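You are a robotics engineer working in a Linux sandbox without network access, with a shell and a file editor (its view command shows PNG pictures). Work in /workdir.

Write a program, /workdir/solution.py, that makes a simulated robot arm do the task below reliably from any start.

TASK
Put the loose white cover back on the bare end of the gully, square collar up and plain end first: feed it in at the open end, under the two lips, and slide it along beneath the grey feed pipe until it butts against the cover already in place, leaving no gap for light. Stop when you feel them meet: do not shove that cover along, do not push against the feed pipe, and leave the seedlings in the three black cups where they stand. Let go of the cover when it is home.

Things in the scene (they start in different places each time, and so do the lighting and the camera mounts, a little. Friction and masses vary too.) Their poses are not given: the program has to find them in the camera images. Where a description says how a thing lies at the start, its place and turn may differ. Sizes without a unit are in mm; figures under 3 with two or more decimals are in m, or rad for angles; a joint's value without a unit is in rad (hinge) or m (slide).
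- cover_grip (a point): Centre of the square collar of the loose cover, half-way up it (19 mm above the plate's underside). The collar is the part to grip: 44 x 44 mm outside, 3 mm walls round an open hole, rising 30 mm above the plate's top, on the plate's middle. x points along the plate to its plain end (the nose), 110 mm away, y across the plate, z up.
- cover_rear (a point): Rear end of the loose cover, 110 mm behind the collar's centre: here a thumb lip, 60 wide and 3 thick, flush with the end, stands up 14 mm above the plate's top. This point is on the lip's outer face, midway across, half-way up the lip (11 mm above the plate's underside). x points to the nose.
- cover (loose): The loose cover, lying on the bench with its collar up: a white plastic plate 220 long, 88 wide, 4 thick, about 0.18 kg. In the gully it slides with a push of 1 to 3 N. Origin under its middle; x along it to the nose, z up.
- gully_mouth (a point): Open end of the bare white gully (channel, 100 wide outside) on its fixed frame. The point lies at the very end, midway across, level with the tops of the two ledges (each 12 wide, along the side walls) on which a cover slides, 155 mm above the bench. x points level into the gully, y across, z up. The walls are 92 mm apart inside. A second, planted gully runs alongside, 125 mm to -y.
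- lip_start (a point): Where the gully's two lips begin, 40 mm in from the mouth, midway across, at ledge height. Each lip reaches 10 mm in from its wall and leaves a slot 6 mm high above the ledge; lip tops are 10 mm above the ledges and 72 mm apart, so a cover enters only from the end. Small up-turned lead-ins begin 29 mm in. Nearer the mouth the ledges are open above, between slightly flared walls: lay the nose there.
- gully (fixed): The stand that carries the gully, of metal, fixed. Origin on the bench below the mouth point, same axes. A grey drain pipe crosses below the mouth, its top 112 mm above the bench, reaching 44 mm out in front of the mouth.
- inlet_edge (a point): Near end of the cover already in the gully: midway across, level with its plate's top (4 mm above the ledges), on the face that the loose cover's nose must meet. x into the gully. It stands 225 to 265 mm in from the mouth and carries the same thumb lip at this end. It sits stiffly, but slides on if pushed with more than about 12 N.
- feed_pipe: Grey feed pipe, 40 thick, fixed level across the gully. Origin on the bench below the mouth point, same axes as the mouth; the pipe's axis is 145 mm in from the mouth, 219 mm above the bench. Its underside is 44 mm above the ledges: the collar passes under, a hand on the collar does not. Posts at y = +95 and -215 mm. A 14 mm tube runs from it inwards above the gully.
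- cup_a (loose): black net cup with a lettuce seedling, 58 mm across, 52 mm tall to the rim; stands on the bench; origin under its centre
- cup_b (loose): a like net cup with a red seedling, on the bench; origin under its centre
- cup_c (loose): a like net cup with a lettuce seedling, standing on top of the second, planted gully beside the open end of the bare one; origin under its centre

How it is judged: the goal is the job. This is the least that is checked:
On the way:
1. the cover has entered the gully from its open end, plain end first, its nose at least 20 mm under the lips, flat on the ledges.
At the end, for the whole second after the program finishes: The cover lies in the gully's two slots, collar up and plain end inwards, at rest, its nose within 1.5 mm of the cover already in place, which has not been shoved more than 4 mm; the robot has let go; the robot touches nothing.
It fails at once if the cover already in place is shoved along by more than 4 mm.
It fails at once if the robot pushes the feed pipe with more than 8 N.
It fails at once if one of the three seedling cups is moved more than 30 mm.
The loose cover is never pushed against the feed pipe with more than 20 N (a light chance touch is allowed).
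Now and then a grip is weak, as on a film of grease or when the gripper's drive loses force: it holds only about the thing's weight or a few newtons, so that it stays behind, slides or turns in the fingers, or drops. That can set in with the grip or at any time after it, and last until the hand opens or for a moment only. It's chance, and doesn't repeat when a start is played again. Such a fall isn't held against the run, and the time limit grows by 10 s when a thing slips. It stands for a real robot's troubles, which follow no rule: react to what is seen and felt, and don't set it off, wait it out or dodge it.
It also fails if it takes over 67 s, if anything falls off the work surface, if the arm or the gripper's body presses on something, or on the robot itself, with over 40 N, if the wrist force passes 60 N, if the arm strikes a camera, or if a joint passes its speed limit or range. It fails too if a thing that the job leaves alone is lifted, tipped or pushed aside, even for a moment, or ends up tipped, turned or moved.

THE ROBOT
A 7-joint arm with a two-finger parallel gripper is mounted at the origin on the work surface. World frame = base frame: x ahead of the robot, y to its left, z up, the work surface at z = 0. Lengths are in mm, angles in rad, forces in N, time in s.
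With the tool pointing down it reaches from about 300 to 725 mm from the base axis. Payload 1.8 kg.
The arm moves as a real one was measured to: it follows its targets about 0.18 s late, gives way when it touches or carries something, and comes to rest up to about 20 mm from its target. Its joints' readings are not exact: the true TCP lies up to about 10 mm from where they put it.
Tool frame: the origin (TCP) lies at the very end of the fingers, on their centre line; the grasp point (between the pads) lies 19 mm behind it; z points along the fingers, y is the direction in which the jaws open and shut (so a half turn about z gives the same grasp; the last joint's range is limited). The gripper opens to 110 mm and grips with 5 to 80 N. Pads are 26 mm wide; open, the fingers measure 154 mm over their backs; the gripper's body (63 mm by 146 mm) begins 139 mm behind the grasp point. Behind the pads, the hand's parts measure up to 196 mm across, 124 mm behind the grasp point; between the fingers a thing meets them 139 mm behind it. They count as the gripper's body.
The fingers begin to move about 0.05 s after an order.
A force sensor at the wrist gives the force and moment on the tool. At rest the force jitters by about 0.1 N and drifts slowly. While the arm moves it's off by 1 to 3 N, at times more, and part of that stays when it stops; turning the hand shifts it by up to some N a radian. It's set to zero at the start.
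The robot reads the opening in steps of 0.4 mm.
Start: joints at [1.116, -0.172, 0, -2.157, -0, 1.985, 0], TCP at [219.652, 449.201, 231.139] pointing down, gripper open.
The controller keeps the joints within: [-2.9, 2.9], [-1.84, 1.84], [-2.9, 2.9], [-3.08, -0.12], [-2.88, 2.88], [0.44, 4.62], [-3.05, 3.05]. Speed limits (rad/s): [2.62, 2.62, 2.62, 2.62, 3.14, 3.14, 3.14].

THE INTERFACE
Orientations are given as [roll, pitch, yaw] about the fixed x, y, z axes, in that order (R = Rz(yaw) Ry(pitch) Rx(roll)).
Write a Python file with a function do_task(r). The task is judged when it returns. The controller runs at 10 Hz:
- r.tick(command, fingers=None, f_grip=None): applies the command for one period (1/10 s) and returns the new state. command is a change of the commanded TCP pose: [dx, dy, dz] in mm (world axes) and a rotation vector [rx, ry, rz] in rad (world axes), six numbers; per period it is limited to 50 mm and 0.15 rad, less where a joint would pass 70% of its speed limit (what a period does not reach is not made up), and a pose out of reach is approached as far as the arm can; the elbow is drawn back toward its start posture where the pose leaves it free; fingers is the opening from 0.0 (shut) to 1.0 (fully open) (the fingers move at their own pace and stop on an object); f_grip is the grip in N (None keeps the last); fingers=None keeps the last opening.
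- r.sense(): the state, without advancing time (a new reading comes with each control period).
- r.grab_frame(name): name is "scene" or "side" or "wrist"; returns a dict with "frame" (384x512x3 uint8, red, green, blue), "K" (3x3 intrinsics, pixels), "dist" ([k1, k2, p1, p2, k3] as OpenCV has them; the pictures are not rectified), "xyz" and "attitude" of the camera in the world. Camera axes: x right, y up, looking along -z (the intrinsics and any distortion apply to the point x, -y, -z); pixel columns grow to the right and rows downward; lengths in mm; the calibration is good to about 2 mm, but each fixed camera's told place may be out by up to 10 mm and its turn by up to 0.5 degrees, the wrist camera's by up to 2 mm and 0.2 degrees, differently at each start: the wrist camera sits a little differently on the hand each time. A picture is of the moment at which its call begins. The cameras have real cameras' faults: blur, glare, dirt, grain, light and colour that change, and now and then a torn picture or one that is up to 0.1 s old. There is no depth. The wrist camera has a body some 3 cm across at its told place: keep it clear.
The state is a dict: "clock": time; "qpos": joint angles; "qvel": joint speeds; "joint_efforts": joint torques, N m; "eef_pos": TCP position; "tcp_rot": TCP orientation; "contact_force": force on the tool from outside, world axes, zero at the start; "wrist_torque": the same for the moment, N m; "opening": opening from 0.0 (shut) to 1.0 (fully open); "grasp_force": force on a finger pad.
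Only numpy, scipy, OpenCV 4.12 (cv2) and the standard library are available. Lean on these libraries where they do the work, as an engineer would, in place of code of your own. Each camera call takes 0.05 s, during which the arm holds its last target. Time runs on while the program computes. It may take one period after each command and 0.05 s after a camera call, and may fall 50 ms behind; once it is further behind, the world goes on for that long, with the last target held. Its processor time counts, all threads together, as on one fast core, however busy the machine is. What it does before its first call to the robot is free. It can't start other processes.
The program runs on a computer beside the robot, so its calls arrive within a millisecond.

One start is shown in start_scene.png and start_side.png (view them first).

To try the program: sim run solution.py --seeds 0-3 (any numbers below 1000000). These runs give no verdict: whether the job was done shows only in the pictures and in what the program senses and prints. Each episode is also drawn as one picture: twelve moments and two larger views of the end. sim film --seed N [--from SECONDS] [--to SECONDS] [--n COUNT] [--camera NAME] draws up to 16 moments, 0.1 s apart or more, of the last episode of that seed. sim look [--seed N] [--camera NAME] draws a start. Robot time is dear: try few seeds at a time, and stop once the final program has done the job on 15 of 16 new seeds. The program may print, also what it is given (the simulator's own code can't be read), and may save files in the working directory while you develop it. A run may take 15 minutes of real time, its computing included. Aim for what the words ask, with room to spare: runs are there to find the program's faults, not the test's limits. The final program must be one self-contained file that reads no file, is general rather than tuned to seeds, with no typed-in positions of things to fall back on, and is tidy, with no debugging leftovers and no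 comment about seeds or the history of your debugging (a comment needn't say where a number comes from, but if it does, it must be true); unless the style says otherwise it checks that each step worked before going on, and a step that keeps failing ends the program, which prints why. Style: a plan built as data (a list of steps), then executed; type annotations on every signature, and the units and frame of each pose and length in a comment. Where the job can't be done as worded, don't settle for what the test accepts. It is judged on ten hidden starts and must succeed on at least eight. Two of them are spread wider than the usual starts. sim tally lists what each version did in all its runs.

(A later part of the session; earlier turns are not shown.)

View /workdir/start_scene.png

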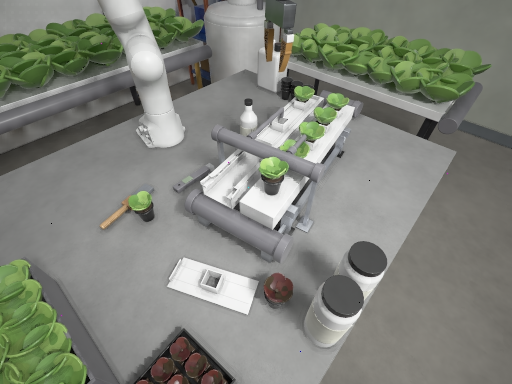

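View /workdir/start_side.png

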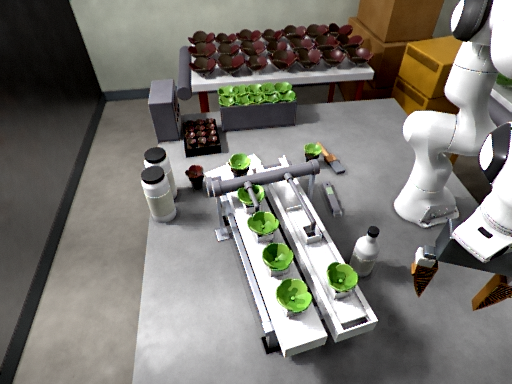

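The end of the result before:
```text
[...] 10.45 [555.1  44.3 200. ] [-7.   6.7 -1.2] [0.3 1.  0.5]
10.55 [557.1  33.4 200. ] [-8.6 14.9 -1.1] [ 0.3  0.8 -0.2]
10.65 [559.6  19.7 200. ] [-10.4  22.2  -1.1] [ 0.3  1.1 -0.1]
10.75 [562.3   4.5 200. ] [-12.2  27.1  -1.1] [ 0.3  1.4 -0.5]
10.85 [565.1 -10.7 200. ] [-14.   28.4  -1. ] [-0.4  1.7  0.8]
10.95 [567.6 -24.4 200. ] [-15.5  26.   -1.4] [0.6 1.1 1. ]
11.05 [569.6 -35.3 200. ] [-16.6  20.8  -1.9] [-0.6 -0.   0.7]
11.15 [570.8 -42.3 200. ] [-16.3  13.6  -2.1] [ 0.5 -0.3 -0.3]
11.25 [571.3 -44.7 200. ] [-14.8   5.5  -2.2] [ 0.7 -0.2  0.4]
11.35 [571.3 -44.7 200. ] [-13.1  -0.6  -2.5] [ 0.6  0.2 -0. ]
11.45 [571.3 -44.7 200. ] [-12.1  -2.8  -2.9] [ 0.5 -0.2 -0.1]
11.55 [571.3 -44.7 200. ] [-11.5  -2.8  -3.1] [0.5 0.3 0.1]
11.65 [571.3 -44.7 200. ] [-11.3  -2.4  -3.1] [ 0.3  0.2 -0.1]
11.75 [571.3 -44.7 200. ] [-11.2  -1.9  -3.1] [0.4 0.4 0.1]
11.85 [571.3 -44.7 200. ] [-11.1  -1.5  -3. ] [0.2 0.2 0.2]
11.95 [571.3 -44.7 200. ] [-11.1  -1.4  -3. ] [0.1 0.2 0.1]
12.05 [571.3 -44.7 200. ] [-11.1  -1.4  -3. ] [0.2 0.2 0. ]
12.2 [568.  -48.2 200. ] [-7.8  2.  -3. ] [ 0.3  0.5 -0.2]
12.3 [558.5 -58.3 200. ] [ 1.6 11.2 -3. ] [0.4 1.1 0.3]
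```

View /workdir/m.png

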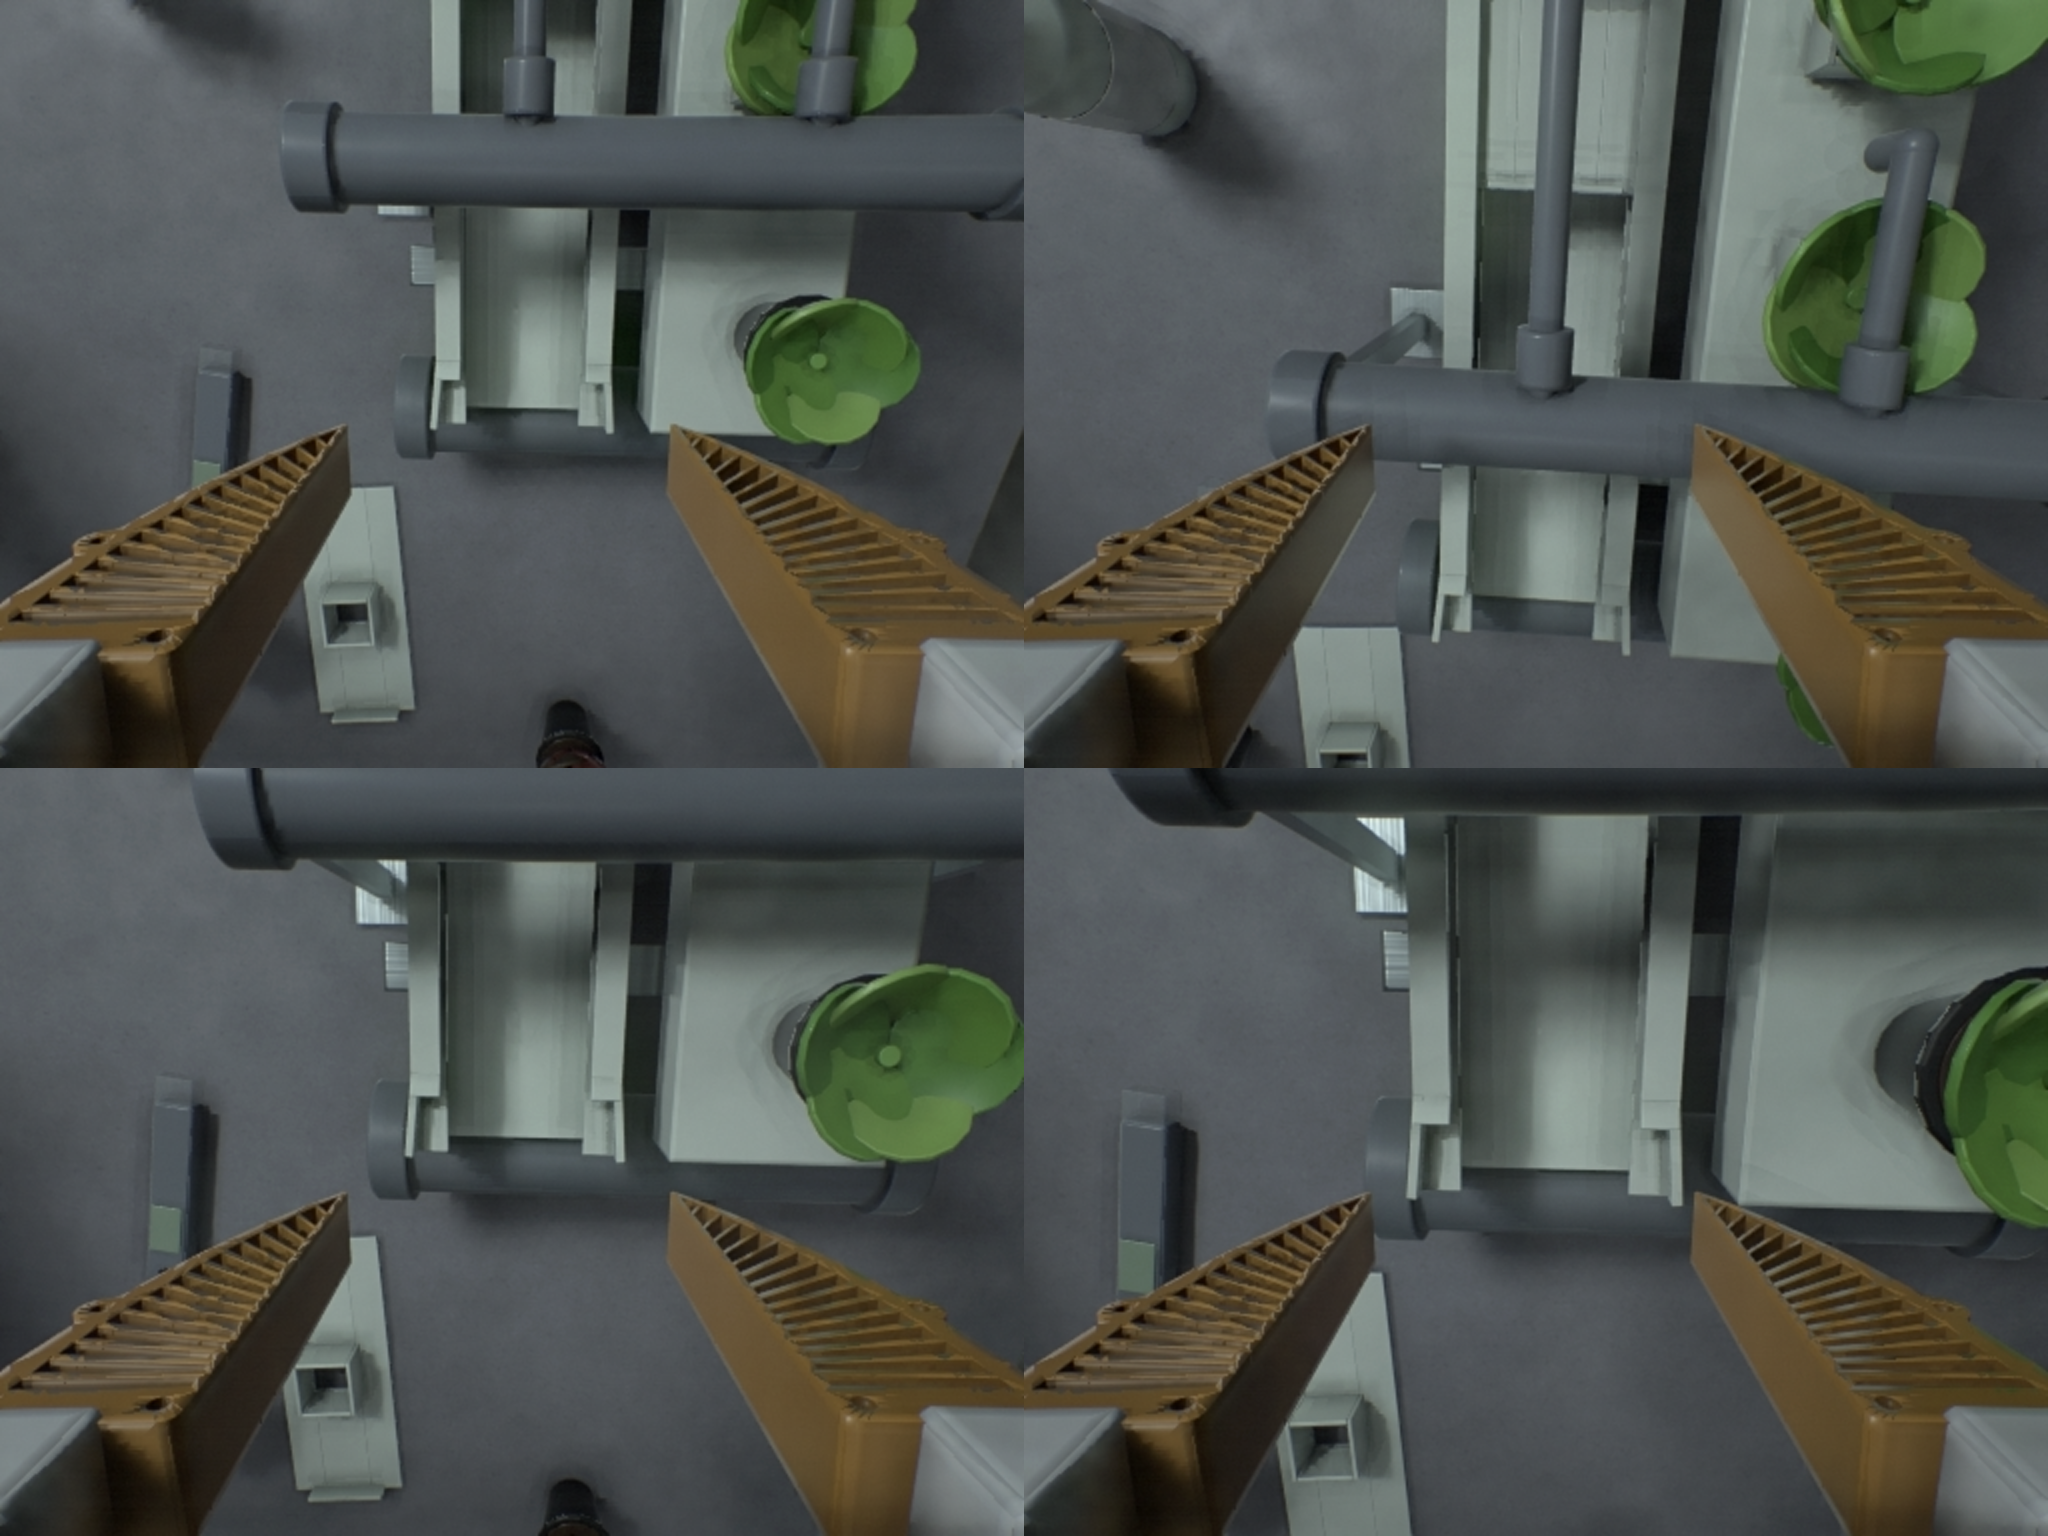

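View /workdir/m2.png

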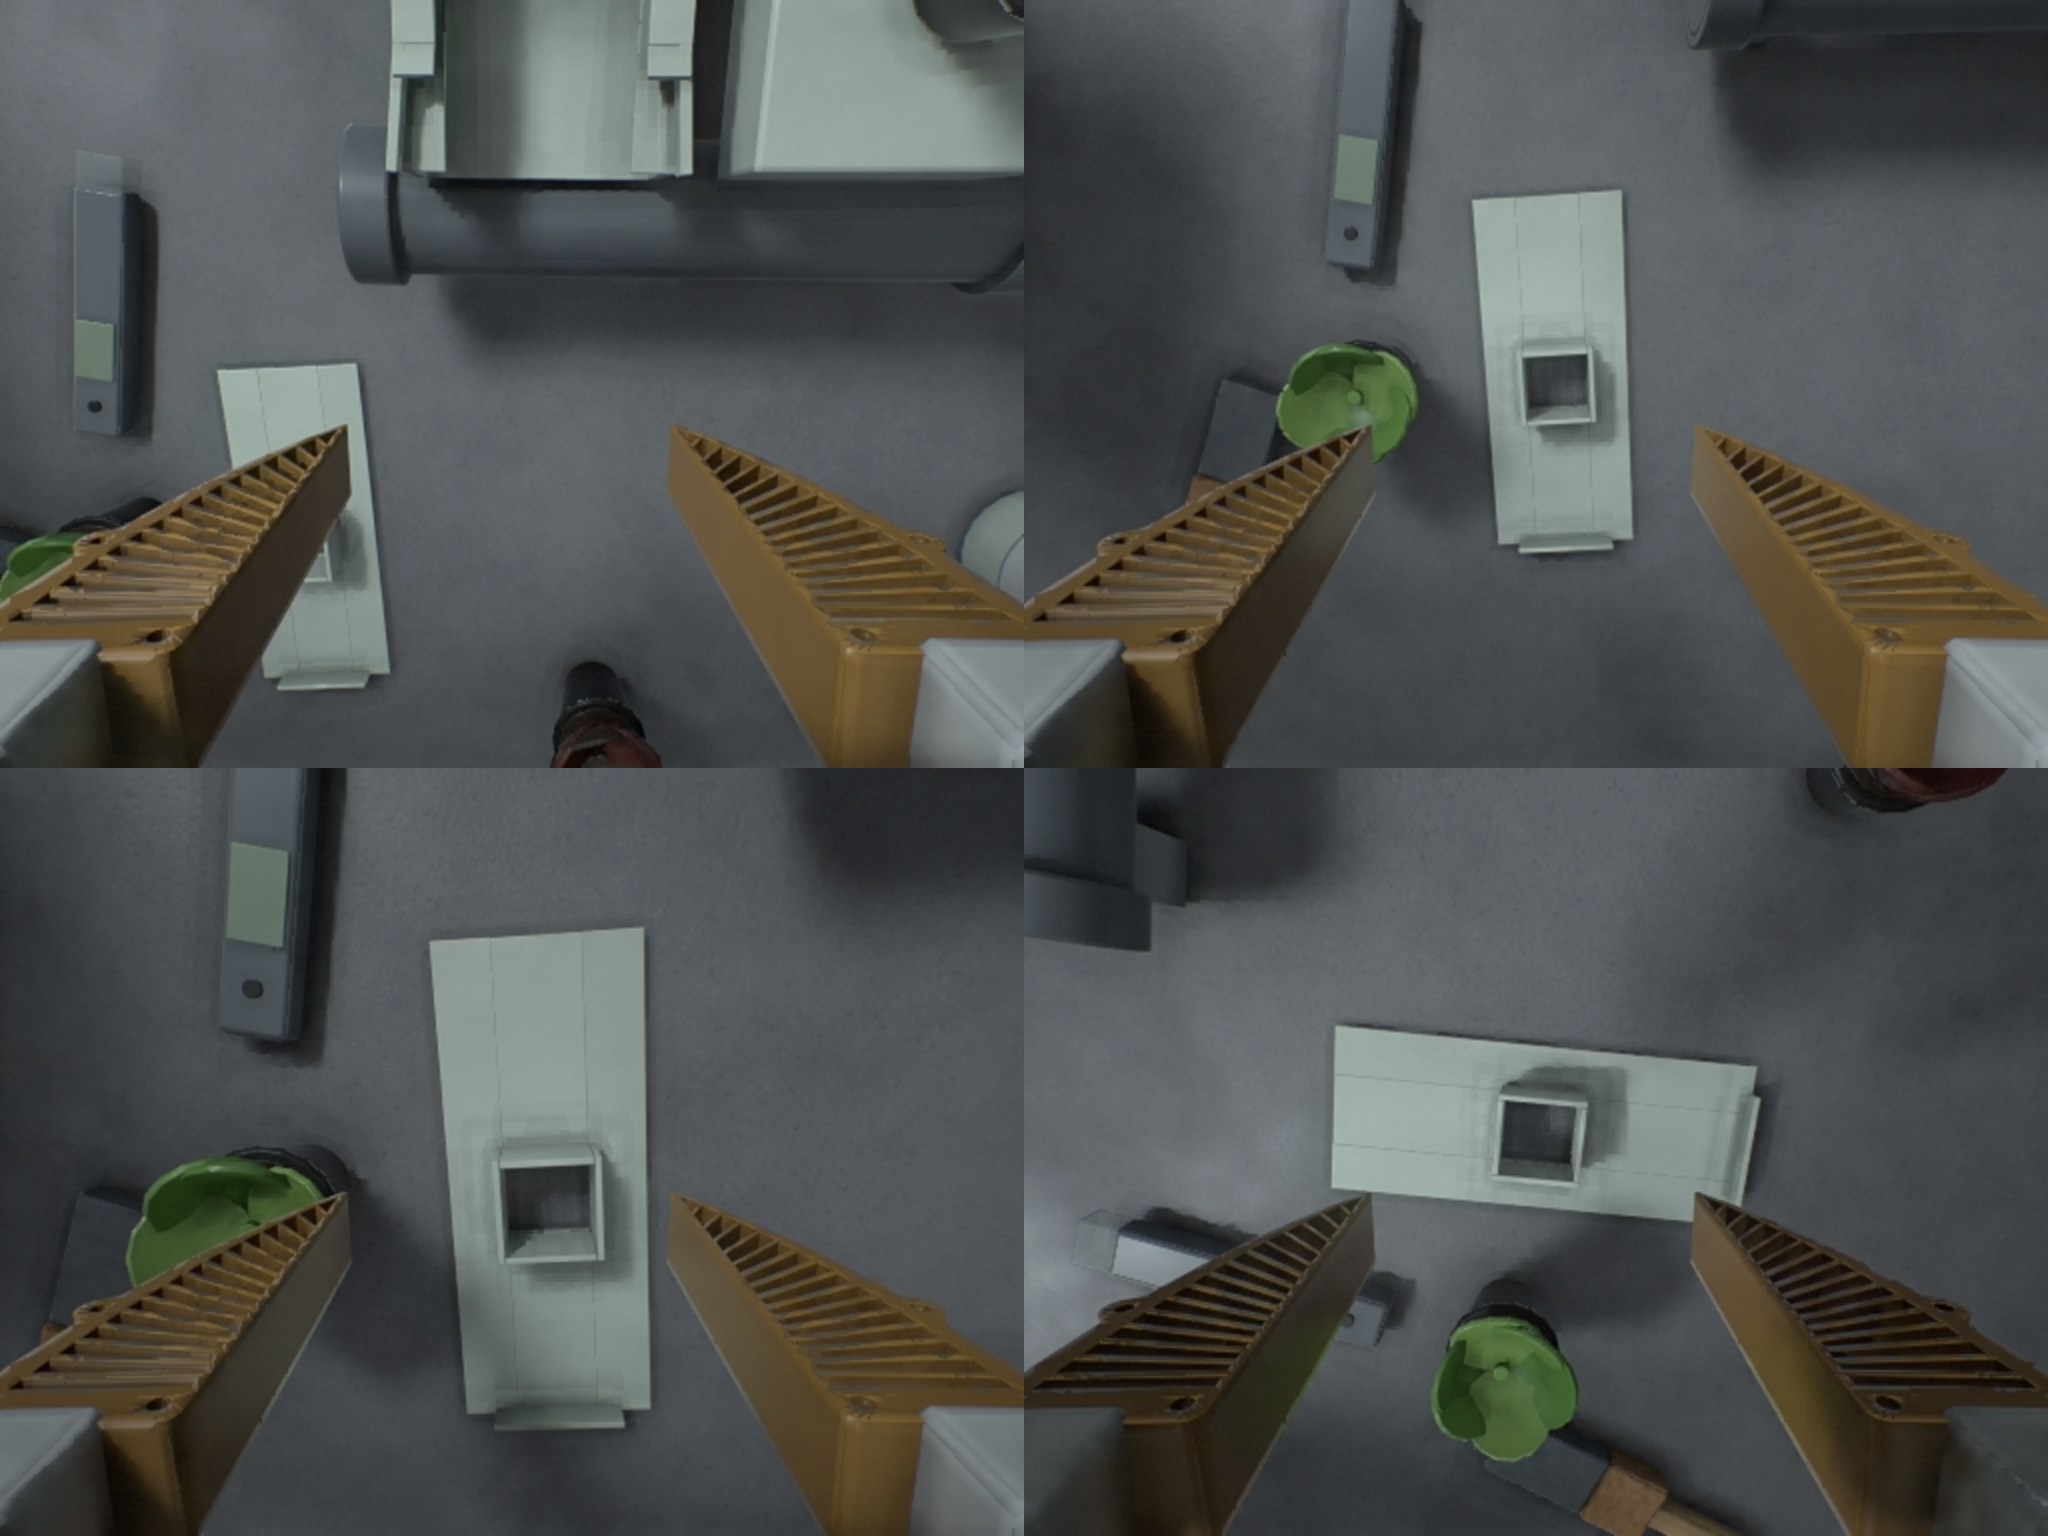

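```bash
cd /workdir; cat >> util.py <<'E'
DH=[(0,333,0),(0,0,-np.pi/2),(0,316,np.pi/2),(82.5,0,np.pi/2),(-82.5,384,-np.pi/2),(0,0,np.pi/2),(88,0,np.pi/2)]
def fk(q,L=0):
    T=np.eye(4);ax=[]
    for (a,d,al),t in zip(DH,q):
        c,s,ca,sa=np.cos(t),np.sin(t),np.cos(al),np.sin(al)
        T=T@np.array([[c,-s,0,a],[s*ca,c*ca,-sa,-d*sa],[s*sa,c*sa,ca,d*ca],[0,0,0,1]]);ax.append((T[:3,2],T[:3,3]))
    p=T[:3,3]+L*T[:3,2]
    J=np.array([np.r_[np.cross(z,p-o),z] for z,o in ax]).T
    return p,T[:3,:3],J
E
cat > an.py <<'E'
from util import *
np.set_printoptions(precision=1,suppress=True,linewidth=200)
log,fr=pickle.load(open('d/ex1.pkl','rb'))
for p,s in log[::40]:
    a,R,J=fk(s['qpos']);print(1000*R.T@(s['eef_pos']-a),1000*Rot.from_matrix(R.T@Rot.from_euler('xyz',s['tcp_rot']).as_matrix()).as_rotvec())
L=(R.T@(s['eef_pos']-a))[2]
yaw=[];y0=1.116
for y,T in [(1.116,1),(1.75,2)]+[(1.75,1)]*6+[(.3,1.5)]:
    n=int(T*10);yaw+=list(y0+(y-y0)*(0.5-0.5*np.cos(np.linspace(0,np.pi,n+1)))[1:])+[y]*8;y0=y
q=log[0][1]['qpos'].copy()
for (p,s),y in zip(log,yaw):
    q=s['qpos'].copy()
    for i in range(10):
        a,R,J=fk(q,L);e=np.r_[p-a,Rot.from_matrix(Rot.from_euler('xyz',[np.pi,0,y]).as_matrix()@R.T).as_rotvec()]
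        q+=np.linalg.pinv(J)@e
    print('%5.2f'%s['clock'],' '.join('%6.1f'%v for v in 1000*(q-s['qpos'])),'|',' '.join('%5.0f'%v for v in 1000*s['qvel']),'|',' '.join('%5.2f'%v for v in s['joint_efforts']),'| %.3f'%s['qpos'][2])
E
python3 an.py
```

```text
[     0.     -0. 348300.] [ 0.  0. -0.]
[     0.     -0. 348300.] [ 0.  0. -0.]
[     0.     -0. 348300.] [ 0.  0. -0.]
[     0.      0. 348300.] [0. 0. 0.]
[     0.      0. 348300.] [ 0.  0. -0.]
 0.10    0.0   -3.8    0.0    3.7   -0.0   -5.7   -0.0 |    -1     1    -0     0    -1     0     0 |  0.01 -27.51 -0.15 25.43  0.74  2.63 -0.05 | -0.000
 0.20    0.0   -9.1    0.0   22.1   -0.0  -29.3    0.0 |     1    -0    -0    -1    -1    -0    -1 |  0.02 -28.53 -0.14 26.57  0.74  2.50 -0.05 | 0.000
 0.30   -0.0  -15.9    0.0   50.2   -0.0  -65.9    0.0 |     0    -0     1    48    -1    -0     1 |  0.02 -30.18 -0.15 28.07  0.76  1.97 -0.05 | 0.000
 0.40   -0.0  -21.9    0.0   77.7   -0.0 -102.4    0.0 |    -1   -10     1   201     1  -215     0 |  0.03 -31.41 -0.13 28.68  0.76  1.82 -0.06 | -0.000
 0.50    0.0  -23.1    0.0   97.3   -0.0 -121.9    0.0 |    -1   -50    -1   342    -1  -401    -0 |  0.03 -31.42 -0.15 28.54  0.77  1.86 -0.05 | -0.000
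 0.60   -0.0  -17.4   -0.0  108.3    0.0 -127.2   -0.0 |    -1   -80     0   434     1  -499    -1 |  0.03 -30.43 -0.16 27.87  0.78  1.82 -0.05 | 0.000
 0.70   -0.0   -7.1    0.0  110.7   -0.0 -121.7    0.0 |    -1   -84    -1   475    -0  -525    -1 |  0.03 -28.98 -0.17 27.05  0.80  1.80 -0.05 | 0.000
 0.80   -0.0    3.8    0.0  103.4   -0.0 -107.5    0.0 |     1   -65    -0   466    -1  -489    -1 |  0.02 -27.58 -0.17 26.30  0.82  1.77 -0.08 | 0.000
 0.90    0.0   11.3    0.0   85.9   -0.0  -86.5    0.0 |    -2   -24     0   415    -0  -402    -1 |  0.02 -26.63 -0.17 25.68  0.82  1.77 -0.05 | -0.000
 1.00    0.0   13.4    0.0   58.7   -0.0  -60.6    0.0 |    -1    -3    -1   305    -0  -271     0 | -0.00 -26.05 -0.18 25.32  0.81  1.76 -0.06 | -0.000
 1.10   -0.0   13.4    0.0   35.7   -0.0  -40.6    0.0 |     0    -1     1   156     1  -135    -2 |  0.00 -25.58 -0.17 25.30  0.84  1.77 -0.06 | 0.000
 1.20    0.0   13.4    0.0   26.4   -0.0  -32.9    0.0 |     2    -1     0    35     0   -30    -1 |  0.00 -25.68 -0.21 25.84  0.83  1.78 -0.05 | -0.000
 1.30    0.0   13.3    0.0   25.5   -0.0  -31.8    0.0 |     1     4    -0     1     0    -9     1 | -0.01 -26.01 -0.18 26.32  0.82  1.86 -0.06 | -0.000
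 1.40    0.0   12.9    0.0   25.5   -0.0  -31.3    0.0 |    -1     4     3     0    -0    -2    -1 |  0.02 -26.10 -0.17 26.35  0.82  1.86 -0.08 | 0.000
 1.50    0.0   12.7    0.0   25.5   -0.0  -31.2    0.0 |    -0     1     0    -1     1     0    -1 |  0.02 -26.14 -0.17 26.38  0.83  1.84 -0.06 | -0.000
 1.60   -0.0   12.5    0.0   25.5   -0.0  -31.2    0.0 |    -1     2     0     0     0     1     1 |  0.04 -26.13 -0.18 26.36  0.83  1.85 -0.06 | 0.000
 1.70    0.0   12.5    0.0   25.5   -0.0  -31.2    0.0 |     2     1     0    -0     1     0    -1 | -0.00 -26.12 -0.18 26.38  0.83  1.82 -0.06 | 0.000
 1.80    0.0   12.5    0.0   25.5    0.0  -31.2    0.0 |    -1     1    -1     0     1    -0    -1 |  0.01 -26.11 -0.18 26.35  0.83  1.84 -0.06 | -0.000
 1.95   -1.8    9.1   -3.4   21.4   -0.6  -30.5   -8.9 |    -2     0    -0    -1     1    -1    -0 | -0.13 -26.16 -0.36 26.33  0.80  1.84 -0.10 | -0.000
 2.05   -7.1   -0.8  -13.3    9.7   -2.7  -28.3  -35.5 |     0    -0    -3    -0    -0    -8     1 | -0.92 -26.45 -1.34 26.08  0.61  1.84 -0.33 | -0.000
 2.15  -15.2  -16.0  -28.0   -8.4   -6.5  -24.1  -75.1 |    -6    -0   -55     1    -0   -19  -124 | -2.22 -27.09 -2.63 25.65  0.27  1.83 -0.54 | -0.003
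 2.25  -23.7  -35.0  -42.2  -30.8  -12.6  -18.0 -111.3 |   -57     2  -131    -1     1   -30  -342 | -2.79 -28.02 -3.18 25.00 -0.01  1.81 -0.54 | -0.012
 2.35  -30.6  -54.7  -53.3  -53.5  -19.6  -11.4 -141.0 |  -119   -28  -213   -45   -32   -12  -546 | -2.63 -28.89 -2.91 24.59 -0.12  1.76 -0.50 | -0.029
 2.45  -35.4  -68.3  -61.9  -67.9  -25.3   -7.0 -165.1 |  -170   -95  -284  -123   -65    -0  -719 | -2.16 -29.03 -2.19 24.75 -0.03  1.80 -0.52 | -0.054
 2.55  -38.3  -72.4  -69.1  -71.9  -30.4   -2.7 -184.6 |  -209  -150  -338  -177   -89    -0  -862 | -1.72 -28.44 -1.44 24.91  0.01  1.94 -0.49 | -0.085
 2.65  -39.9  -67.0  -75.5  -66.8  -34.5    1.8 -200.6 |  -240  -172  -380  -191  -110    -1  -978 | -1.41 -27.28 -0.73 24.92  0.06  2.13 -0.45 | -0.121
 2.75  -40.2  -53.8  -81.2  -54.4  -36.9    6.7 -213.0 |  -264  -158  -413  -166  -123     0 -1071 | -1.16 -25.98 -0.07 24.89  0.07  2.34 -0.46 | -0.161
 2.85  -39.3  -34.9  -85.8  -37.0  -36.9   12.0 -221.6 |  -287  -110  -435  -114  -123     0 -1145 | -0.92 -24.78  0.67 24.86  0.09  2.61 -0.46 | -0.203
 2.95  -37.3  -13.1  -88.5  -16.8  -34.0   17.6 -226.0 |  -304   -31  -445   -42  -109     2 -1195 | -0.65 -23.92  1.40 24.84  0.12  2.91 -0.44 | -0.247
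 3.05  -34.2   11.0  -89.3    5.2  -28.0   23.1 -226.0 |  -308     3  -443     2   -84    -2 -1215 | -0.42 -22.71  2.09 25.07  0.17  3.30 -0.41 | -0.291
 3.15  -29.8   41.0  -89.0   33.2  -19.4   26.6 -222.1 |  -319    28  -420    -1   -43    54 -1202 | -0.13 -21.20  2.77 25.96  0.19  3.59 -0.43 | -0.334
 3.25  -24.9   71.4  -86.5   65.0   -9.1   21.4 -213.8 |  -325   111  -382    45     3   104 -1169 |  0.15 -20.55  3.37 26.95  0.26  3.62 -0.42 | -0.374
 3.35  -20.8   94.1  -81.4   89.9    4.2   14.3 -200.7 |  -322   225  -330   166     2    82 -1100 |  0.38 -20.85  3.74 27.17  0.77  3.67 -0.43 | -0.410
 3.45  -18.1  105.8  -73.5  103.1   20.5    8.5 -182.9 |  -319   316  -259   266    -0    50 -1002 |  0.48 -21.78  3.75 27.09  1.50  3.64 -0.38 | -0.440
 3.55  -16.8  106.3  -62.4  105.0   33.9    4.6 -160.1 |  -322   367  -179   319    81    20  -883 |  0.51 -23.11  3.46 27.02  1.72  3.64 -0.39 | -0.461
 3.65  -15.8   96.5  -48.1   97.5   36.6    2.7 -131.2 |  -322   374   -96   327   132    -0  -742 |  0.51 -24.70  2.93 27.01  1.63  3.63 -0.39 | -0.475
 3.75  -13.3   78.2  -32.6   82.2   32.3    1.6  -97.6 |  -304   339   -17   296   130     0  -570 |  0.53 -26.34  2.39 27.03  1.60  3.51 -0.38 | -0.480
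 3.85   -8.0   53.8  -17.4   61.0   24.1    1.1  -60.9 |  -224   269    -0   238   102     1  -385 |  0.43 -27.85  2.51 27.05  1.57  3.39 -0.37 | -0.481
 3.95   -2.1   31.5   -6.0   41.4   16.3    1.2  -32.2 |  -163   179    40   155    61     2  -204 |  0.40 -28.95  2.98 27.18  1.58  3.28 -0.41 | -0.480
 4.05    0.6   18.6   -1.3   30.1   12.8    1.2  -19.9 |  -163    85   131    75    25     1   -62 |  0.17 -29.48  2.43 27.34  1.57  3.22 -0.41 | -0.471
 4.15    0.3   13.6   -1.2   25.2   11.9    1.2  -17.6 |  -150    25   170    28     6    -1    -1 | -0.51 -29.60  1.56 27.33  1.51  3.15 -0.44 | -0.455
 4.25   -1.1   12.9   -2.5   23.6   12.1    1.2  -18.0 |  -145     0   168    11     3    -1     2 | -0.92 -29.56  1.04 27.27  1.44  3.15 -0.42 | -0.438
 4.35   -2.0   13.1   -3.4   22.8   12.2    1.2  -18.3 |  -148     1   154     4     2    -1    -2 | -0.96 -29.69  1.00 27.17  1.44  3.11 -0.42 | -0.422
 4.45   -2.1   13.3   -3.5   22.6   12.2    1.2  -18.7 |  -147     1   142     1     4    -2     0 | -0.81 -29.84  1.13 27.18  1.46  3.14 -0.46 | -0.407
 4.55   -1.8   13.5   -3.3   22.5   12.2    1.2  -18.9 |  -145     1   136     0     5     0    -3 | -0.70 -29.96  1.23 27.16  1.46  3.13 -0.46 | -0.393
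 4.65   -1.6   13.6   -3.0   22.5   12.2    1.2  -18.8 |  -139    -0   134     1     5     0    -4 | -0.64 -30.08  1.26 27.12  1.48  3.12 -0.45 | -0.380
 4.80    0.9   13.4   -0.3   18.3   12.0    5.0  -13.9 |   -93     0    92     0     4     0     0 | -0.52 -30.15  1.31 27.00  1.50  3.13 -0.44 | -0.362
 4.90    7.1   12.6    6.5    6.5   11.6   16.0    0.1 |   -95     4   116     0     9     2     1 | -0.10 -29.89  1.90 26.50  1.54  3.21 -0.32 | -0.352
 5.00   14.9   11.1   15.3  -10.6   10.7   33.0   21.6 |   -81    26   160    -1    19     1    -1 |  0.45 -29.59  2.37 25.55  1.58  3.44  0.01 | -0.338
 5.10   21.9    8.8   23.3  -30.1    9.4   53.8   48.2 |   -45    54   201    -9    29    21    16 |  0.57 -29.65  2.38 24.55  1.58  3.76  0.53 | -0.320
 5.20   26.4    7.0   28.1  -44.3    8.6   68.1   66.9 |     3    62   241   -93    24   145   182 |  0.55 -30.11  2.21 24.34  1.55  3.67  0.49 | -0.298
 5.30   27.6    6.7   29.0  -48.2    8.6   72.0   72.6 |     1    72   293  -153    22   216   266 |  0.40 -31.13  1.39 24.74  1.49  3.66  0.46 | -0.271
 5.40   25.9    6.4   26.7  -44.5    8.6   69.2   70.0 |     2    84   303  -166    20   232   288 |  0.27 -32.34  0.54 25.25  1.42  3.66  0.46 | -0.241
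 5.50   21.8    4.8   22.2  -37.2    8.2   62.1   62.2 |    10    89   266  -144    19   216   268 |  0.10 -33.47 -0.12 25.66  1.38  3.71  0.45 | -0.212
 5.60   15.9    1.3   15.8  -29.2    7.7   52.3   50.6 |    28    84   202  -107    12   173   221 | -0.28 -34.34 -0.49 25.91  1.36  3.70  0.42 | -0.188
 5.70    8.4   -4.2    8.2  -22.0    7.2   41.2   36.2 |    15    64   148   -67     5   115   153 | -0.65 -35.00 -0.82 26.02  1.32  3.69  0.42 | -0.171
 5.80    2.4   -9.2    2.2  -17.3    6.9   32.9   24.9 |    -1    33    78   -29     2    53    76 | -0.89 -35.28 -0.83 26.01  1.33  3.70  0.42 | -0.159
 5.90    0.2  -11.0    0.1  -15.8    6.9   30.3   20.7 |    -0     1    14    -7     0     6    15 | -0.93 -35.01 -0.23 25.76  1.34  3.69  0.44 | -0.155
 6.00    0.2  -11.0    0.1  -15.8    6.9   29.8   20.4 |    -6    -0    -2    -1     1     3    -1 | -0.86 -34.88  0.33 25.67  1.38  3.66  0.43 | -0.155
 6.10    0.6  -11.0    0.4  -15.8    6.9   29.7   20.4 |   -19    -2     9     1     1     1    -1 | -0.81 -34.86  0.66 25.67  1.38  3.67  0.42 | -0.154
 6.20    0.9  -11.0    0.8  -15.8    6.9   29.6   20.4 |   -42    -0    37    -1     1     1    -0 | -0.70 -34.88  0.70 25.67  1.39  3.65  0.44 | -0.152
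 6.30    1.1  -11.0    0.9  -15.8    6.9   29.6   20.5 |   -48    -0    47    -1    -1    -0    -0 | -0.71 -34.91  0.66 25.67  1.39  3.67  0.43 | -0.148
 6.40    1.0  -11.1    0.9  -15.8    6.8   29.6   20.5 |   -44     1    48     2    -0    -1    -1 | -0.76 -34.92  0.62 25.67  1.38  3.67  0.44 | -0.143
 6.50    1.0  -11.1    0.8  -15.8    6.8   29.6   20.5 |   -43     0    46     0     1    -1     0 | -0.77 -34.94  0.62 25.69  1.38  3.67  0.44 | -0.138
 6.65   -2.3  -13.1   -2.3  -18.3    6.5   30.0   14.3 |   -31     1    30    -1    -1    -2    -0 | -0.95 -35.00  0.40 25.67  1.35  3.64  0.42 | -0.132
 6.75  -10.8  -18.8  -10.6  -25.1    5.7   31.2   -3.8 |   -47     1    14     1    -0     1    -0 | -1.66 -35.20 -0.23 25.51  1.24  3.62  0.24 | -0.130
 6.85  -21.9  -26.4  -21.4  -34.1    4.5   32.7  -32.2 |  -108    -1    -3    -1    -0     1    -0 | -2.40 -35.57 -1.26 25.24  1.00  3.57 -0.22 | -0.130
 6.95  -32.4  -33.8  -31.5  -42.3    3.1   34.2  -64.9 |  -210    -1    -1   -12    -2    -1  -122 | -2.64 -36.18 -2.43 25.13  0.81  3.57 -0.52 | -0.130
 7.05  -39.6  -39.0  -38.4  -46.8    2.0   35.2  -84.3 |  -251    -5   -75   -25    -1     0  -293 | -2.49 -36.76 -2.67 25.22  0.75  3.61 -0.52 | -0.133
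 7.15  -41.2  -40.2  -40.2  -46.3    1.2   35.6  -90.3 |  -271   -20  -154   -36     0     2  -400 | -1.69 -36.83 -1.84 25.37  0.79  3.65 -0.50 | -0.144
 7.25  -37.5  -37.5  -36.7  -42.1    1.0   35.4  -85.5 |  -285   -26  -176   -32     0     2  -435 | -0.57 -36.49 -0.66 25.37  0.89  3.65 -0.46 | -0.161
 7.35  -29.9  -32.9  -29.3  -36.9    1.2   34.9  -72.7 |  -276   -21  -157   -19     2    -0  -410 |  0.43 -36.04  0.37 25.33  1.00  3.64 -0.45 | -0.178
 7.45  -19.8  -29.1  -19.4  -33.2    1.6   34.5  -54.5 |  -244    -9  -108    -3    -0    -1  -337 |  1.15 -35.67  1.07 25.26  1.11  3.63 -0.42 | -0.191
 7.55   -8.3  -27.7   -8.1  -32.1    1.9   34.3  -33.1 |  -192    -0   -43     0    -0    -0  -225 |  1.54 -35.49  1.44 25.34  1.17  3.64 -0.41 | -0.198
 7.65    0.1  -27.6    0.2  -32.1    2.1   34.3  -16.9 |  -107     1    -0     0    -0    -0  -103 |  1.43 -35.50  1.57 25.36  1.22  3.65 -0.41 | -0.200
 7.75    2.9  -27.6    2.9  -32.1    2.1   34.3  -11.5 |   -14    -0     0     0     2    -1   -16 |  0.49 -35.50  1.55 25.37  1.19  3.66 -0.45 | -0.200
 7.85    2.4  -27.6    2.5  -32.1    2.1   34.3  -11.3 |    -3    -1    28    -1     1     1    -0 | -0.46 -35.53  1.05 25.37  1.11  3.66 -0.40 | -0.199
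 7.95    1.0  -27.6    1.0  -32.1    2.2   34.3  -11.3 |   -31    -0    58    -0     1     0     1 | -0.91 -35.60  0.54 25.38  1.06  3.65 -0.35 | -0.194
 8.05   -0.0  -27.6    0.0  -32.1    2.3   34.3  -11.4 |   -50    -0    63    -0     2     2     0 | -0.98 -35.63  0.42 25.35  1.07  3.65 -0.32 | -0.188
 8.15   -0.3  -27.5   -0.3  -32.1    2.4   34.3  -11.5 |   -61    -1    61     1    -0    -0     1 | -0.85 -35.65  0.54 25.36  1.07  3.67 -0.36 | -0.182
 8.25   -0.2  -27.5   -0.1  -32.1    2.5   34.3  -11.6 |   -62     1    57     2     0    -0     1 | -0.72 -35.68  0.66 25.36  1.10  3.66 -0.39 | -0.176
 8.35    0.1  -27.5    0.1  -32.1    2.7   34.3  -11.6 |   -60     0    55    -1    -0    -1     1 | -0.66 -35.70  0.74 25.37  1.11  3.66 -0.39 | -0.170
 8.50    0.2  -27.0    0.2  -36.0    2.9   38.6  -11.8 |   -39    -0    39    -2     1     0    -1 | -0.66 -35.67  0.72 25.27  1.11  3.68 -0.39 | -0.162
 8.60    0.1  -25.6    0.1  -46.2    3.2   50.3  -12.0 |   -45    -0    43   -19     1    28    -0 | -0.70 -35.29  0.73 24.95  1.11  3.69 -0.38 | -0.158
 8.70   -0.1  -22.9   -0.0  -58.3    3.7   63.6  -12.4 |   -48    -1    48   -76    -0    95     0 | -0.71 -34.72  0.69 24.62  1.13  3.66 -0.38 | -0.154
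 8.80   -0.3  -19.0   -0.2  -67.3    4.4   74.6  -12.9 |   -49    -2    48  -151    -0   168    -1 | -0.70 -34.26  0.70 24.59  1.13  3.65 -0.37 | -0.149
 8.90   -0.4  -13.8   -0.3  -70.6    5.2   81.3  -13.5 |   -47     1    47  -216     0   231     1 | -0.68 -33.91  0.71 24.77  1.13  3.65 -0.37 | -0.144
 9.00   -0.6   -7.7   -0.5  -67.5    6.1   83.0  -14.2 |   -45    -1    44  -256     0   267     0 | -0.70 -33.56  0.71 25.05  1.14  3.69 -0.38 | -0.139
 9.10   -0.8   -2.1   -0.6  -59.7    7.1   79.9  -14.9 |   -45    15    46  -252    -1   273     1 | -0.69 -33.49  0.71 25.25  1.18  3.72 -0.39 | -0.135
 9.20   -0.9    0.4   -0.6  -49.6    7.8   72.4  -15.4 |   -42    41    43  -219     1   256     2 | -0.70 -33.83  0.70 25.43  1.18  3.74 -0.40 | -0.131
 9.30   -0.9   -0.6   -0.6  -38.5    8.3   61.1  -15.8 |   -42    55    39  -171     1   213     2 | -0.68 -34.39  0.67 25.61  1.21  3.76 -0.41 | -0.126
 9.40   -1.0   -4.5   -0.5  -27.1    8.4   47.2  -15.9 |   -40    49    41  -117     0   147    -0 | -0.71 -34.99  0.66 25.74  1.21  3.74 -0.41 | -0.122
 9.50   -1.0   -8.5   -0.4  -18.7    8.3   36.4  -15.8 |   -39    27    39   -56     0    70    -2 | -0.72 -35.28  0.63 25.76  1.19  3.76 -0.41 | -0.118
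 9.60   -1.0  -10.0   -0.4  -15.4    8.3   32.4  -15.7 |   -37     3    37   -15    -0    13     0 | -0.73 -35.08  0.64 25.45  1.18  3.74 -0.40 | -0.115
 9.70   -0.9  -10.1   -0.4  -15.1    8.2   31.8  -15.7 |   -35     0    36     0     2     7    -1 | -0.69 -34.91  0.64 25.23  1.19  3.68 -0.40 | -0.111
 9.80   -0.9  -10.1   -0.3  -15.1    8.1   31.4  -15.6 |   -36    -1    35     1     0     1     0 | -0.70 -34.92  0.65 25.25  1.19  3.68 -0.40 | -0.108
 9.90   -0.9  -10.1   -0.3  -15.1    8.1   31.3  -15.6 |   -33    -0    34    -1    -2     1     0 | -0.70 -34.93  0.67 25.24  1.20  3.71 -0.42 | -0.104
10.00   -0.9  -10.1   -0.3  -15.1    8.0   31.3  -15.5 |   -32     0    32    -1    -0    -0    -0 | -0.69 -34.94  0.66 25.24  1.17  3.70 -0.40 | -0.101
10.10   -0.9  -10.1   -0.3  -15.1    7.9   31.3  -15.5 |   -30     0    30    -1    -3     1    -1 | -0.70 -34.95  0.67 25.24  1.18  3.71 -0.40 | -0.098
10.20   -0.9  -10.1   -0.3  -15.1    7.9   31.3  -15.5 |   -30     0    29    -0     0    -1    -0 | -0.72 -34.96  0.67 25.25  1.18  3.68 -0.41 | -0.095
10.35   -3.1   -9.5   -2.4  -14.3    7.9   31.2  -19.9 |   -21    -0    20     1     1     0    -0 | -0.82 -34.95  0.54 25.25  1.17  3.70 -0.41 | -0.091
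10.45   -9.2   -7.5   -8.2  -11.9    8.2   30.7  -32.4 |   -31    -1    10    -1    -0     0   -18 | -1.32 -34.91  0.09 25.30  1.13  3.71 -0.49 | -0.089
10.55  -16.9   -3.9  -15.4   -7.5    8.8   29.6  -47.4 |   -78     1    -1    -0     1     4   -86 | -1.89 -34.80 -0.71 25.44  1.07  3.70 -0.48 | -0.089
10.65  -23.8    1.6  -21.9   -0.8    9.6   27.9  -60.3 |  -153     0    -1    -1    -1     7  -164 | -1.99 -34.61 -1.43 25.64  1.05  3.71 -0.49 | -0.089
10.75  -28.2    8.9  -26.1    8.2   10.7   25.3  -68.6 |  -204     0   -22    -1     1     9  -227 | -1.65 -34.32 -1.79 25.96  1.10  3.70 -0.47 | -0.090
10.85  -29.4   17.2  -27.1   18.7   12.1   22.0  -71.1 |  -198     7   -80    -0     1    18  -276 | -1.20 -34.05 -1.36 26.39  1.17  3.70 -0.47 | -0.095
10.95  -27.2   24.8  -24.7   29.4   13.7   17.8  -67.7 |  -196    21  -101    10     1    17  -291 | -0.55 -34.01 -0.65 26.94  1.29  3.71 -0.45 | -0.104
11.05  -22.4   29.1  -19.9   36.0   15.1   15.2  -59.3 |  -187    48   -91    50    -1     2  -270 |  0.06 -34.14 -0.06 27.03  1.40  3.75 -0.46 | -0.114
11.15  -15.9   28.5  -13.4   36.1   15.9   13.8  -47.3 |  -164    66   -59    76     2    -1  -220 |  0.51 -34.42  0.32 26.91  1.49  3.64 -0.44 | -0.121
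11.25   -8.5   23.5   -6.2   30.7   15.5   13.3  -33.1 |  -129    68   -22    75     7    -0  -146 |  0.75 -34.78  0.54 26.81  1.51  3.57 -0.43 | -0.125
11.35   -2.8   17.5   -0.9   24.2   14.5   13.3  -22.2 |   -69    51     1    53     6     0   -68 |  0.69 -35.15  0.66 26.82  1.49  3.57 -0.44 | -0.126
11.45   -0.9   13.5    0.9   20.2   14.1   13.3  -18.5 |   -10    28     1    27     2    -0   -11 |  0.13 -35.40  0.65 26.88  1.47  3.52 -0.46 | -0.126
11.55   -1.0   11.6    0.9   18.4   14.0   13.3  -18.3 |    -0    12     4    10     1     0     0 | -0.29 -35.42  0.60 26.94  1.42  3.51 -0.45 | -0.125
11.65   -1.3   11.1    0.5   17.8   13.9   13.3  -18.3 |    -0     1     8     2     2    -1     0 | -0.62 -35.34  0.64 26.94  1.42  3.55 -0.42 | -0.125
11.75   -1.7   11.1    0.1   17.6   13.8   13.3  -18.2 |   -18     0    24     0     1     0    -1 | -0.76 -35.33  0.55 26.93  1.41  3.53 -0.40 | -0.123
11.85   -2.0   11.0   -0.2   17.5   13.6   13.3  -18.1 |   -32    -1    36     1    -0    -1    -1 | -0.75 -35.34  0.52 26.92  1.38  3.53 -0.40 | -0.120
11.95   -2.0   11.0   -0.3   17.4   13.3   13.3  -17.9 |   -38     0    36     0    -1     0     1 | -0.69 -35.37  0.54 26.93  1.37  3.52 -0.42 | -0.116
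12.05   -1.9   11.0   -0.2   17.4   13.0   13.3  -17.7 |   -38     1    37    -0     0    -1     0 | -0.67 -35.37  0.60 26.93  1.36  3.52 -0.40 | -0.112
12.20   -5.0    2.1   -3.1    6.2   11.8   15.6  -23.3 |   -25     0    24     1     0     0    -2 | -0.81 -35.48  0.43 26.80  1.34  3.50 -0.42 | -0.108
12.30  -13.7  -23.2  -11.2  -25.4    9.0   22.1  -39.9 |   -42     1     8     0     1     1   -31 | -1.62 -36.06 -0.29 26.03  1.21  3.41 -0.49 | -0.106
12.40  -25.2  -61.3  -22.2  -71.8    3.9   30.8  -59.8 |  -117    -2    -1    -8    -1     0  -126 | -2.58 -37.42 -1.64 24.52  1.01  3.20 -0.49 | -0.106
12.50  -36.3 -103.2  -33.3 -119.0   -3.2   39.6  -77.7 |  -226   -90   -11  -146     1    -0  -241 | -2.73 -38.91 -2.86 24.18  0.73  3.28 -0.50 | -0.106
12.60  -43.8 -134.4  -41.9 -149.5  -12.3   46.8  -89.4 |  -257  -239  -116  -319     1     0  -362 | -2.52 -39.04 -2.76 24.64  0.43  3.52 -0.50 | -0.112
12.70  -45.8 -147.7  -45.8 -159.4  -23.1   51.4  -91.5 |  -288  -371  -200  -437    -2    13  -456 | -1.60 -37.47 -1.68 24.86  0.06  3.64 -0.48 | -0.128
12.80  -42.7 -143.2  -43.8 -151.4  -31.8   52.2  -84.2 |  -314  -444  -233  -481   -55    23  -483 | -0.38 -34.89 -0.24 24.80  0.01  3.68 -0.47 | -0.150
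12.90  -35.1 -124.7  -36.2 -131.1  -33.4   51.3  -70.4 |  -309  -452  -220  -461   -89    20  -450 |  0.72 -31.98  1.13 24.74  0.12  3.71 -0.44 | -0.173
13.00  -24.1  -97.8  -24.2 -103.8  -30.1   49.7  -51.0 |  -273  -401  -170  -395   -84    21  -374 |  1.46 -29.44  2.19 24.75  0.20  3.75 -0.43 | -0.192
13.10  -10.8  -67.3   -9.0  -74.0  -23.7   47.7  -27.7 |  -214  -306   -91  -300   -55    23  -260 |  1.84 -27.57  2.86 24.84  0.24  3.81 -0.40 | -0.205
13.20   -0.8  -42.2    2.5  -49.3  -18.2   45.1  -10.2 |  -137  -191     3  -192   -19    28  -123 |  1.72 -26.52  2.93 24.90  0.22  3.81 -0.42 | -0.209
13.30    2.2  -28.6    6.1  -35.3  -16.8   42.2   -4.4 |   -12   -84     2   -92     1    29   -19 |  0.57 -26.34  2.87 24.84  0.18  3.80 -0.42 | -0.209
13.40    1.5  -24.3    5.3  -29.4  -16.6   39.5   -4.2 |    -1    -9    34   -30     1    25    -0 | -0.36 -26.77  2.36 24.76  0.26  3.75 -0.40 | -0.208
13.50   -0.2  -24.1    3.2  -27.4  -15.8   37.4   -4.9 |   -32    -1    64   -16    -2    17     1 | -0.84 -26.96  1.83 24.84  0.31  3.74 -0.35 | -0.203
13.60   -1.2  -23.9    1.6  -26.4  -14.5   36.5   -5.9 |   -54    -1    69    -7     1     5    -0 | -0.88 -26.98  1.67 24.80  0.41  3.73 -0.38 | -0.196
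13.70   -1.3  -23.6    0.9  -26.1  -12.9   36.4   -7.1 |   -66     1    62    -1    -0     0    -2 | -0.79 -26.96  1.73 24.74  0.46  3.73 -0.42 | -0.189
13.80   -0.9  -23.3    0.7  -26.2  -11.4   36.5   -8.3 |   -66     1    59    -0    -1     1     1 | -0.63 -26.95  1.84 24.71  0.54  3.73 -0.45 | -0.183
13.90   -0.4  -23.1    0.7  -26.1  -10.0   36.5   -9.4 |   -64     1    58     0    -2     0    -1 | -0.59 -26.95  1.85 24.68  0.60  3.74 -0.46 | -0.177
14.05   -0.1  -20.1    0.1  -31.1   -7.7   44.3  -10.7 |   -43    -1    42    -5    -1     7    -4 | -0.60 -26.84  1.75 24.58  0.67  3.73 -0.46 | -0.169
14.15    0.0  -11.7   -0.9  -43.5   -5.9   63.9  -11.9 |   -45    -0    45   -40    -0    59    -6 | -0.65 -26.16  1.71 24.11  0.72  3.74 -0.48 | -0.165
14.25    0.2    2.5   -2.2  -56.5   -3.4   87.5  -13.5 |   -50    -2    44  -130     0   176    -8 | -0.62 -24.89  1.67 23.60  0.81  3.71 -0.45 | -0.161
14.35    0.7   21.4   -3.6  -63.5   -0.0  108.3  -15.5 |   -50    32    40  -221     0   302   -11 | -0.61 -23.83  1.62 23.40  0.90  3.71 -0.47 | -0.157
14.45    1.3   39.4   -4.6  -63.6    4.2  122.0  -17.7 |   -50   111    35  -274     1   416   -15 | -0.58 -23.75  1.59 23.43  1.03  3.73 -0.46 | -0.153
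14.55    2.0   51.6   -5.2  -57.8    9.1  126.1  -20.0 |   -47   201    33  -287    -0   493   -18 | -0.59 -24.57  1.51 23.60  1.18  3.75 -0.45 | -0.149
14.65    2.4   55.6   -5.1  -48.2   14.3  120.4  -22.3 |   -45   270    34  -261     1   515   -18 | -0.63 -25.91  1.43 23.74  1.37  3.79 -0.47 | -0.146
14.75    2.4   50.5   -4.6  -37.2   18.5  106.2  -24.1 |   -44   299    37  -210    19   481   -21 | -0.64 -27.39  1.26 23.76  1.41  3.81 -0.46 | -0.143
14.85    1.9   37.0   -3.5  -26.7   19.3   85.2  -24.2 |   -44   284    39  -147    31   395   -26 | -0.65 -28.78  1.14 23.63  1.37  3.84 -0.47 | -0.139
14.95    1.1   16.7   -2.4  -17.8   17.9   59.7  -23.0 |   -45   229    40   -82    26   271   -20 | -0.67 -29.95  1.04 23.44  1.34  3.81 -0.44 | -0.135
15.05    0.6   -1.8   -1.7  -13.0   16.2   40.1  -21.7 |   -43   140    43   -20    14   125   -13 | -0.63 -30.58  0.97 23.16  1.32  3.84 -0.45 | -0.131
15.15    0.4  -10.8   -1.4  -12.7   15.5   33.0  -21.2 |   -42    40    43    -1     7    32    -5 | -0.63 -30.33  0.94 22.83  1.31  3.81 -0.46 | -0.126
15.25    0.5  -11.9   -1.3  -12.7   15.4   31.8  -21.1 |   -41     3    39    -1     3    16    -4 | -0.61 -29.78  0.93 22.52  1.34  3.70 -0.44 | -0.122
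15.35    0.5  -11.8   -1.2  -12.7   15.4   31.3  -21.1 |   -38    -2    38     0     3     1    -3 | -0.63 -29.86  0.96 22.58  1.31  3.75 -0.47 | -0.119
15.45    0.6  -11.8   -1.2  -12.7   15.4   31.2  -21.0 |   -36     0    37     1     2     1    -3 | -0.62 -29.84  0.93 22.58  1.30  3.76 -0.45 | -0.115
15.55    0.6  -11.8   -1.2  -12.7   15.4   31.1  -21.0 |   -36     0    35     1     2     0    -1 | -0.60 -29.85  0.93 22.58  1.33  3.76 -0.45 | -0.111
15.65    0.6  -11.8   -1.2  -12.7   15.4   31.1  -21.1 |   -33     0    33    -0     1     0    -2 | -0.61 -29.86  0.92 22.57  1.33  3.75 -0.46 | -0.108
15.75    0.6  -11.7   -1.2  -12.7   15.4   31.1  -21.1 |   -33    -1    32    -1     3     1    -2 | -0.63 -29.86  0.91 22.58  1.32  3.76 -0.47 | -0.104
15.90    0.2  -13.2   -0.8  -12.0   15.2   29.1   -5.1 |   -24     1    21     0     5    -2     0 | -0.66 -29.93  0.85 22.61  1.33  3.75 -0.37 | -0.100
16.00   -0.6  -17.5    0.5  -10.2   13.3   22.9   41.9 |   -34     3    25    -0    31    -0    -0 | -0.82 -30.21  0.74 22.81  1.33  3.70  0.17 | -0.098
16.10   -1.4  -24.3    3.1   -7.1    8.3   13.0  111.5 |   -51     0    26    -1    40     1   221 | -0.66 -30.83  0.88 23.31  1.27  3.60  0.58 | -0.095
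16.20   -1.8  -32.7    5.7   -2.7    6.0   -0.3  171.8 |   -56   -14    41    -1     4     1   586 | -0.39 -31.50  1.15 23.86  1.28  3.41  0.53 | -0.092
16.30   -2.8  -40.0    7.5    2.7    5.7  -16.3  220.0 |   -57   -50    57     3     1     3   881 | -0.42 -31.65  1.14 24.21  1.26  3.05  0.51 | -0.087
16.40   -4.8  -44.9    9.0    8.4    5.6  -34.5  257.2 |   -62   -83    72    12     3    -1  1120 | -0.52 -31.39  1.04 24.25  1.20  2.45  0.48 | -0.080
16.50   -7.3  -47.2   10.5   14.0    6.0  -53.0  283.1 |   -71  -110    82    28    -0   -46  1298 | -0.60 -31.01  0.94 24.29  1.19  2.02  0.44 | -0.073
16.60   -9.8  -47.1   12.1   17.7    6.8  -62.1  297.3 |   -80  -128    88    57     0  -153  1411 | -0.62 -30.68  0.92 24.43  1.18  2.07  0.41 | -0.064
16.70  -11.9  -44.9   13.6   19.5    8.0  -63.9  300.1 |   -89  -139    94    69     1  -190  1458 | -0.59 -30.15  0.94 24.49  1.20  2.06  0.39 | -0.055
16.80  -13.2  -41.1   14.8   20.5    9.4  -62.7  290.8 |   -94  -135    95    72     1  -191  1453 | -0.55 -29.59  0.95 24.57  1.25  2.05  0.36 | -0.045
16.90  -13.6  -36.4   15.1   20.7   10.4  -60.1  269.6 |   -94  -127    94    69    11  -178  1378 | -0.53 -29.13  0.94 24.67  1.25  2.03  0.31 | -0.036
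17.00  -12.9  -31.3   14.4   20.2   10.7  -56.3  237.7 |   -89  -111    88    64    12  -160  1246 | -0.52 -28.74  0.88 24.78  1.26  1.99  0.34 | -0.027
17.10  -11.2  -26.3   12.6   19.0   10.6  -51.5  196.6 |   -77   -89    76    58    14  -133  1059 | -0.51 -28.43  0.82 24.86  1.29  1.97  0.32 | -0.018
17.20   -8.5  -21.4   10.0   17.0   10.1  -46.0  148.0 |   -60   -69    58    44    11  -101   826 | -0.54 -28.21  0.77 24.94  1.27  1.95  0.30 | -0.012
17.30   -4.9  -16.7    6.7   14.3    9.2  -39.8   94.1 |   -40   -46    37    30     8   -66   557 | -0.57 -28.05  0.73 25.03  1.30  1.92  0.33 | -0.007
17.40   -1.9  -13.2    4.2   12.3    8.2  -35.3   52.7 |   -19   -23    15    13     9   -28   286 | -0.59 -27.98  0.69 25.06  1.28  1.91  0.36 | -0.004
17.50   -0.4  -11.9    3.2   11.7    7.4  -33.9   34.4 |    -6    -3     0     1     7    -2   106 | -0.62 -28.13  0.70 25.22  1.29  1.94  0.42 | -0.004
17.60    0.3  -11.9    3.1   11.7    6.7  -33.7   27.7 |    -5     1    -0    -1     6    -1    40 | -0.61 -28.21  0.66 25.27  1.31  1.91  0.45 | -0.004
17.70    0.5  -11.9    3.0   11.7    6.4  -33.6   25.2 |    -0     1     0    -1     3    -2    15 | -0.59 -28.20  0.63 25.26  1.32  1.94  0.45 | -0.004
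17.80    0.6  -11.9    3.0   11.7    6.2  -33.6   24.2 |     1    -0     0     1     0     0     6 | -0.59 -28.19  0.61 25.28  1.31  1.95  0.45 | -0.004
17.90    0.6  -11.9    2.9   11.7    6.2  -33.6   23.8 |     0     1    -1     0     0    -1     3 | -0.58 -28.19  0.58 25.26  1.31  1.92  0.47 | -0.004
18.00    0.6  -11.9    2.9   11.7    6.2  -33.6   23.6 |     0     0    -0     1     0    -0     1 | -0.56 -28.19  0.58 25.27  1.30  1.94  0.46 | -0.004
18.10    0.6  -11.9    2.9   11.7    6.2  -33.6   23.5 |    -0    -1    -1    -1     1     1     0 | -0.53 -28.17  0.53 25.27  1.31  1.94  0.44 | -0.004
```

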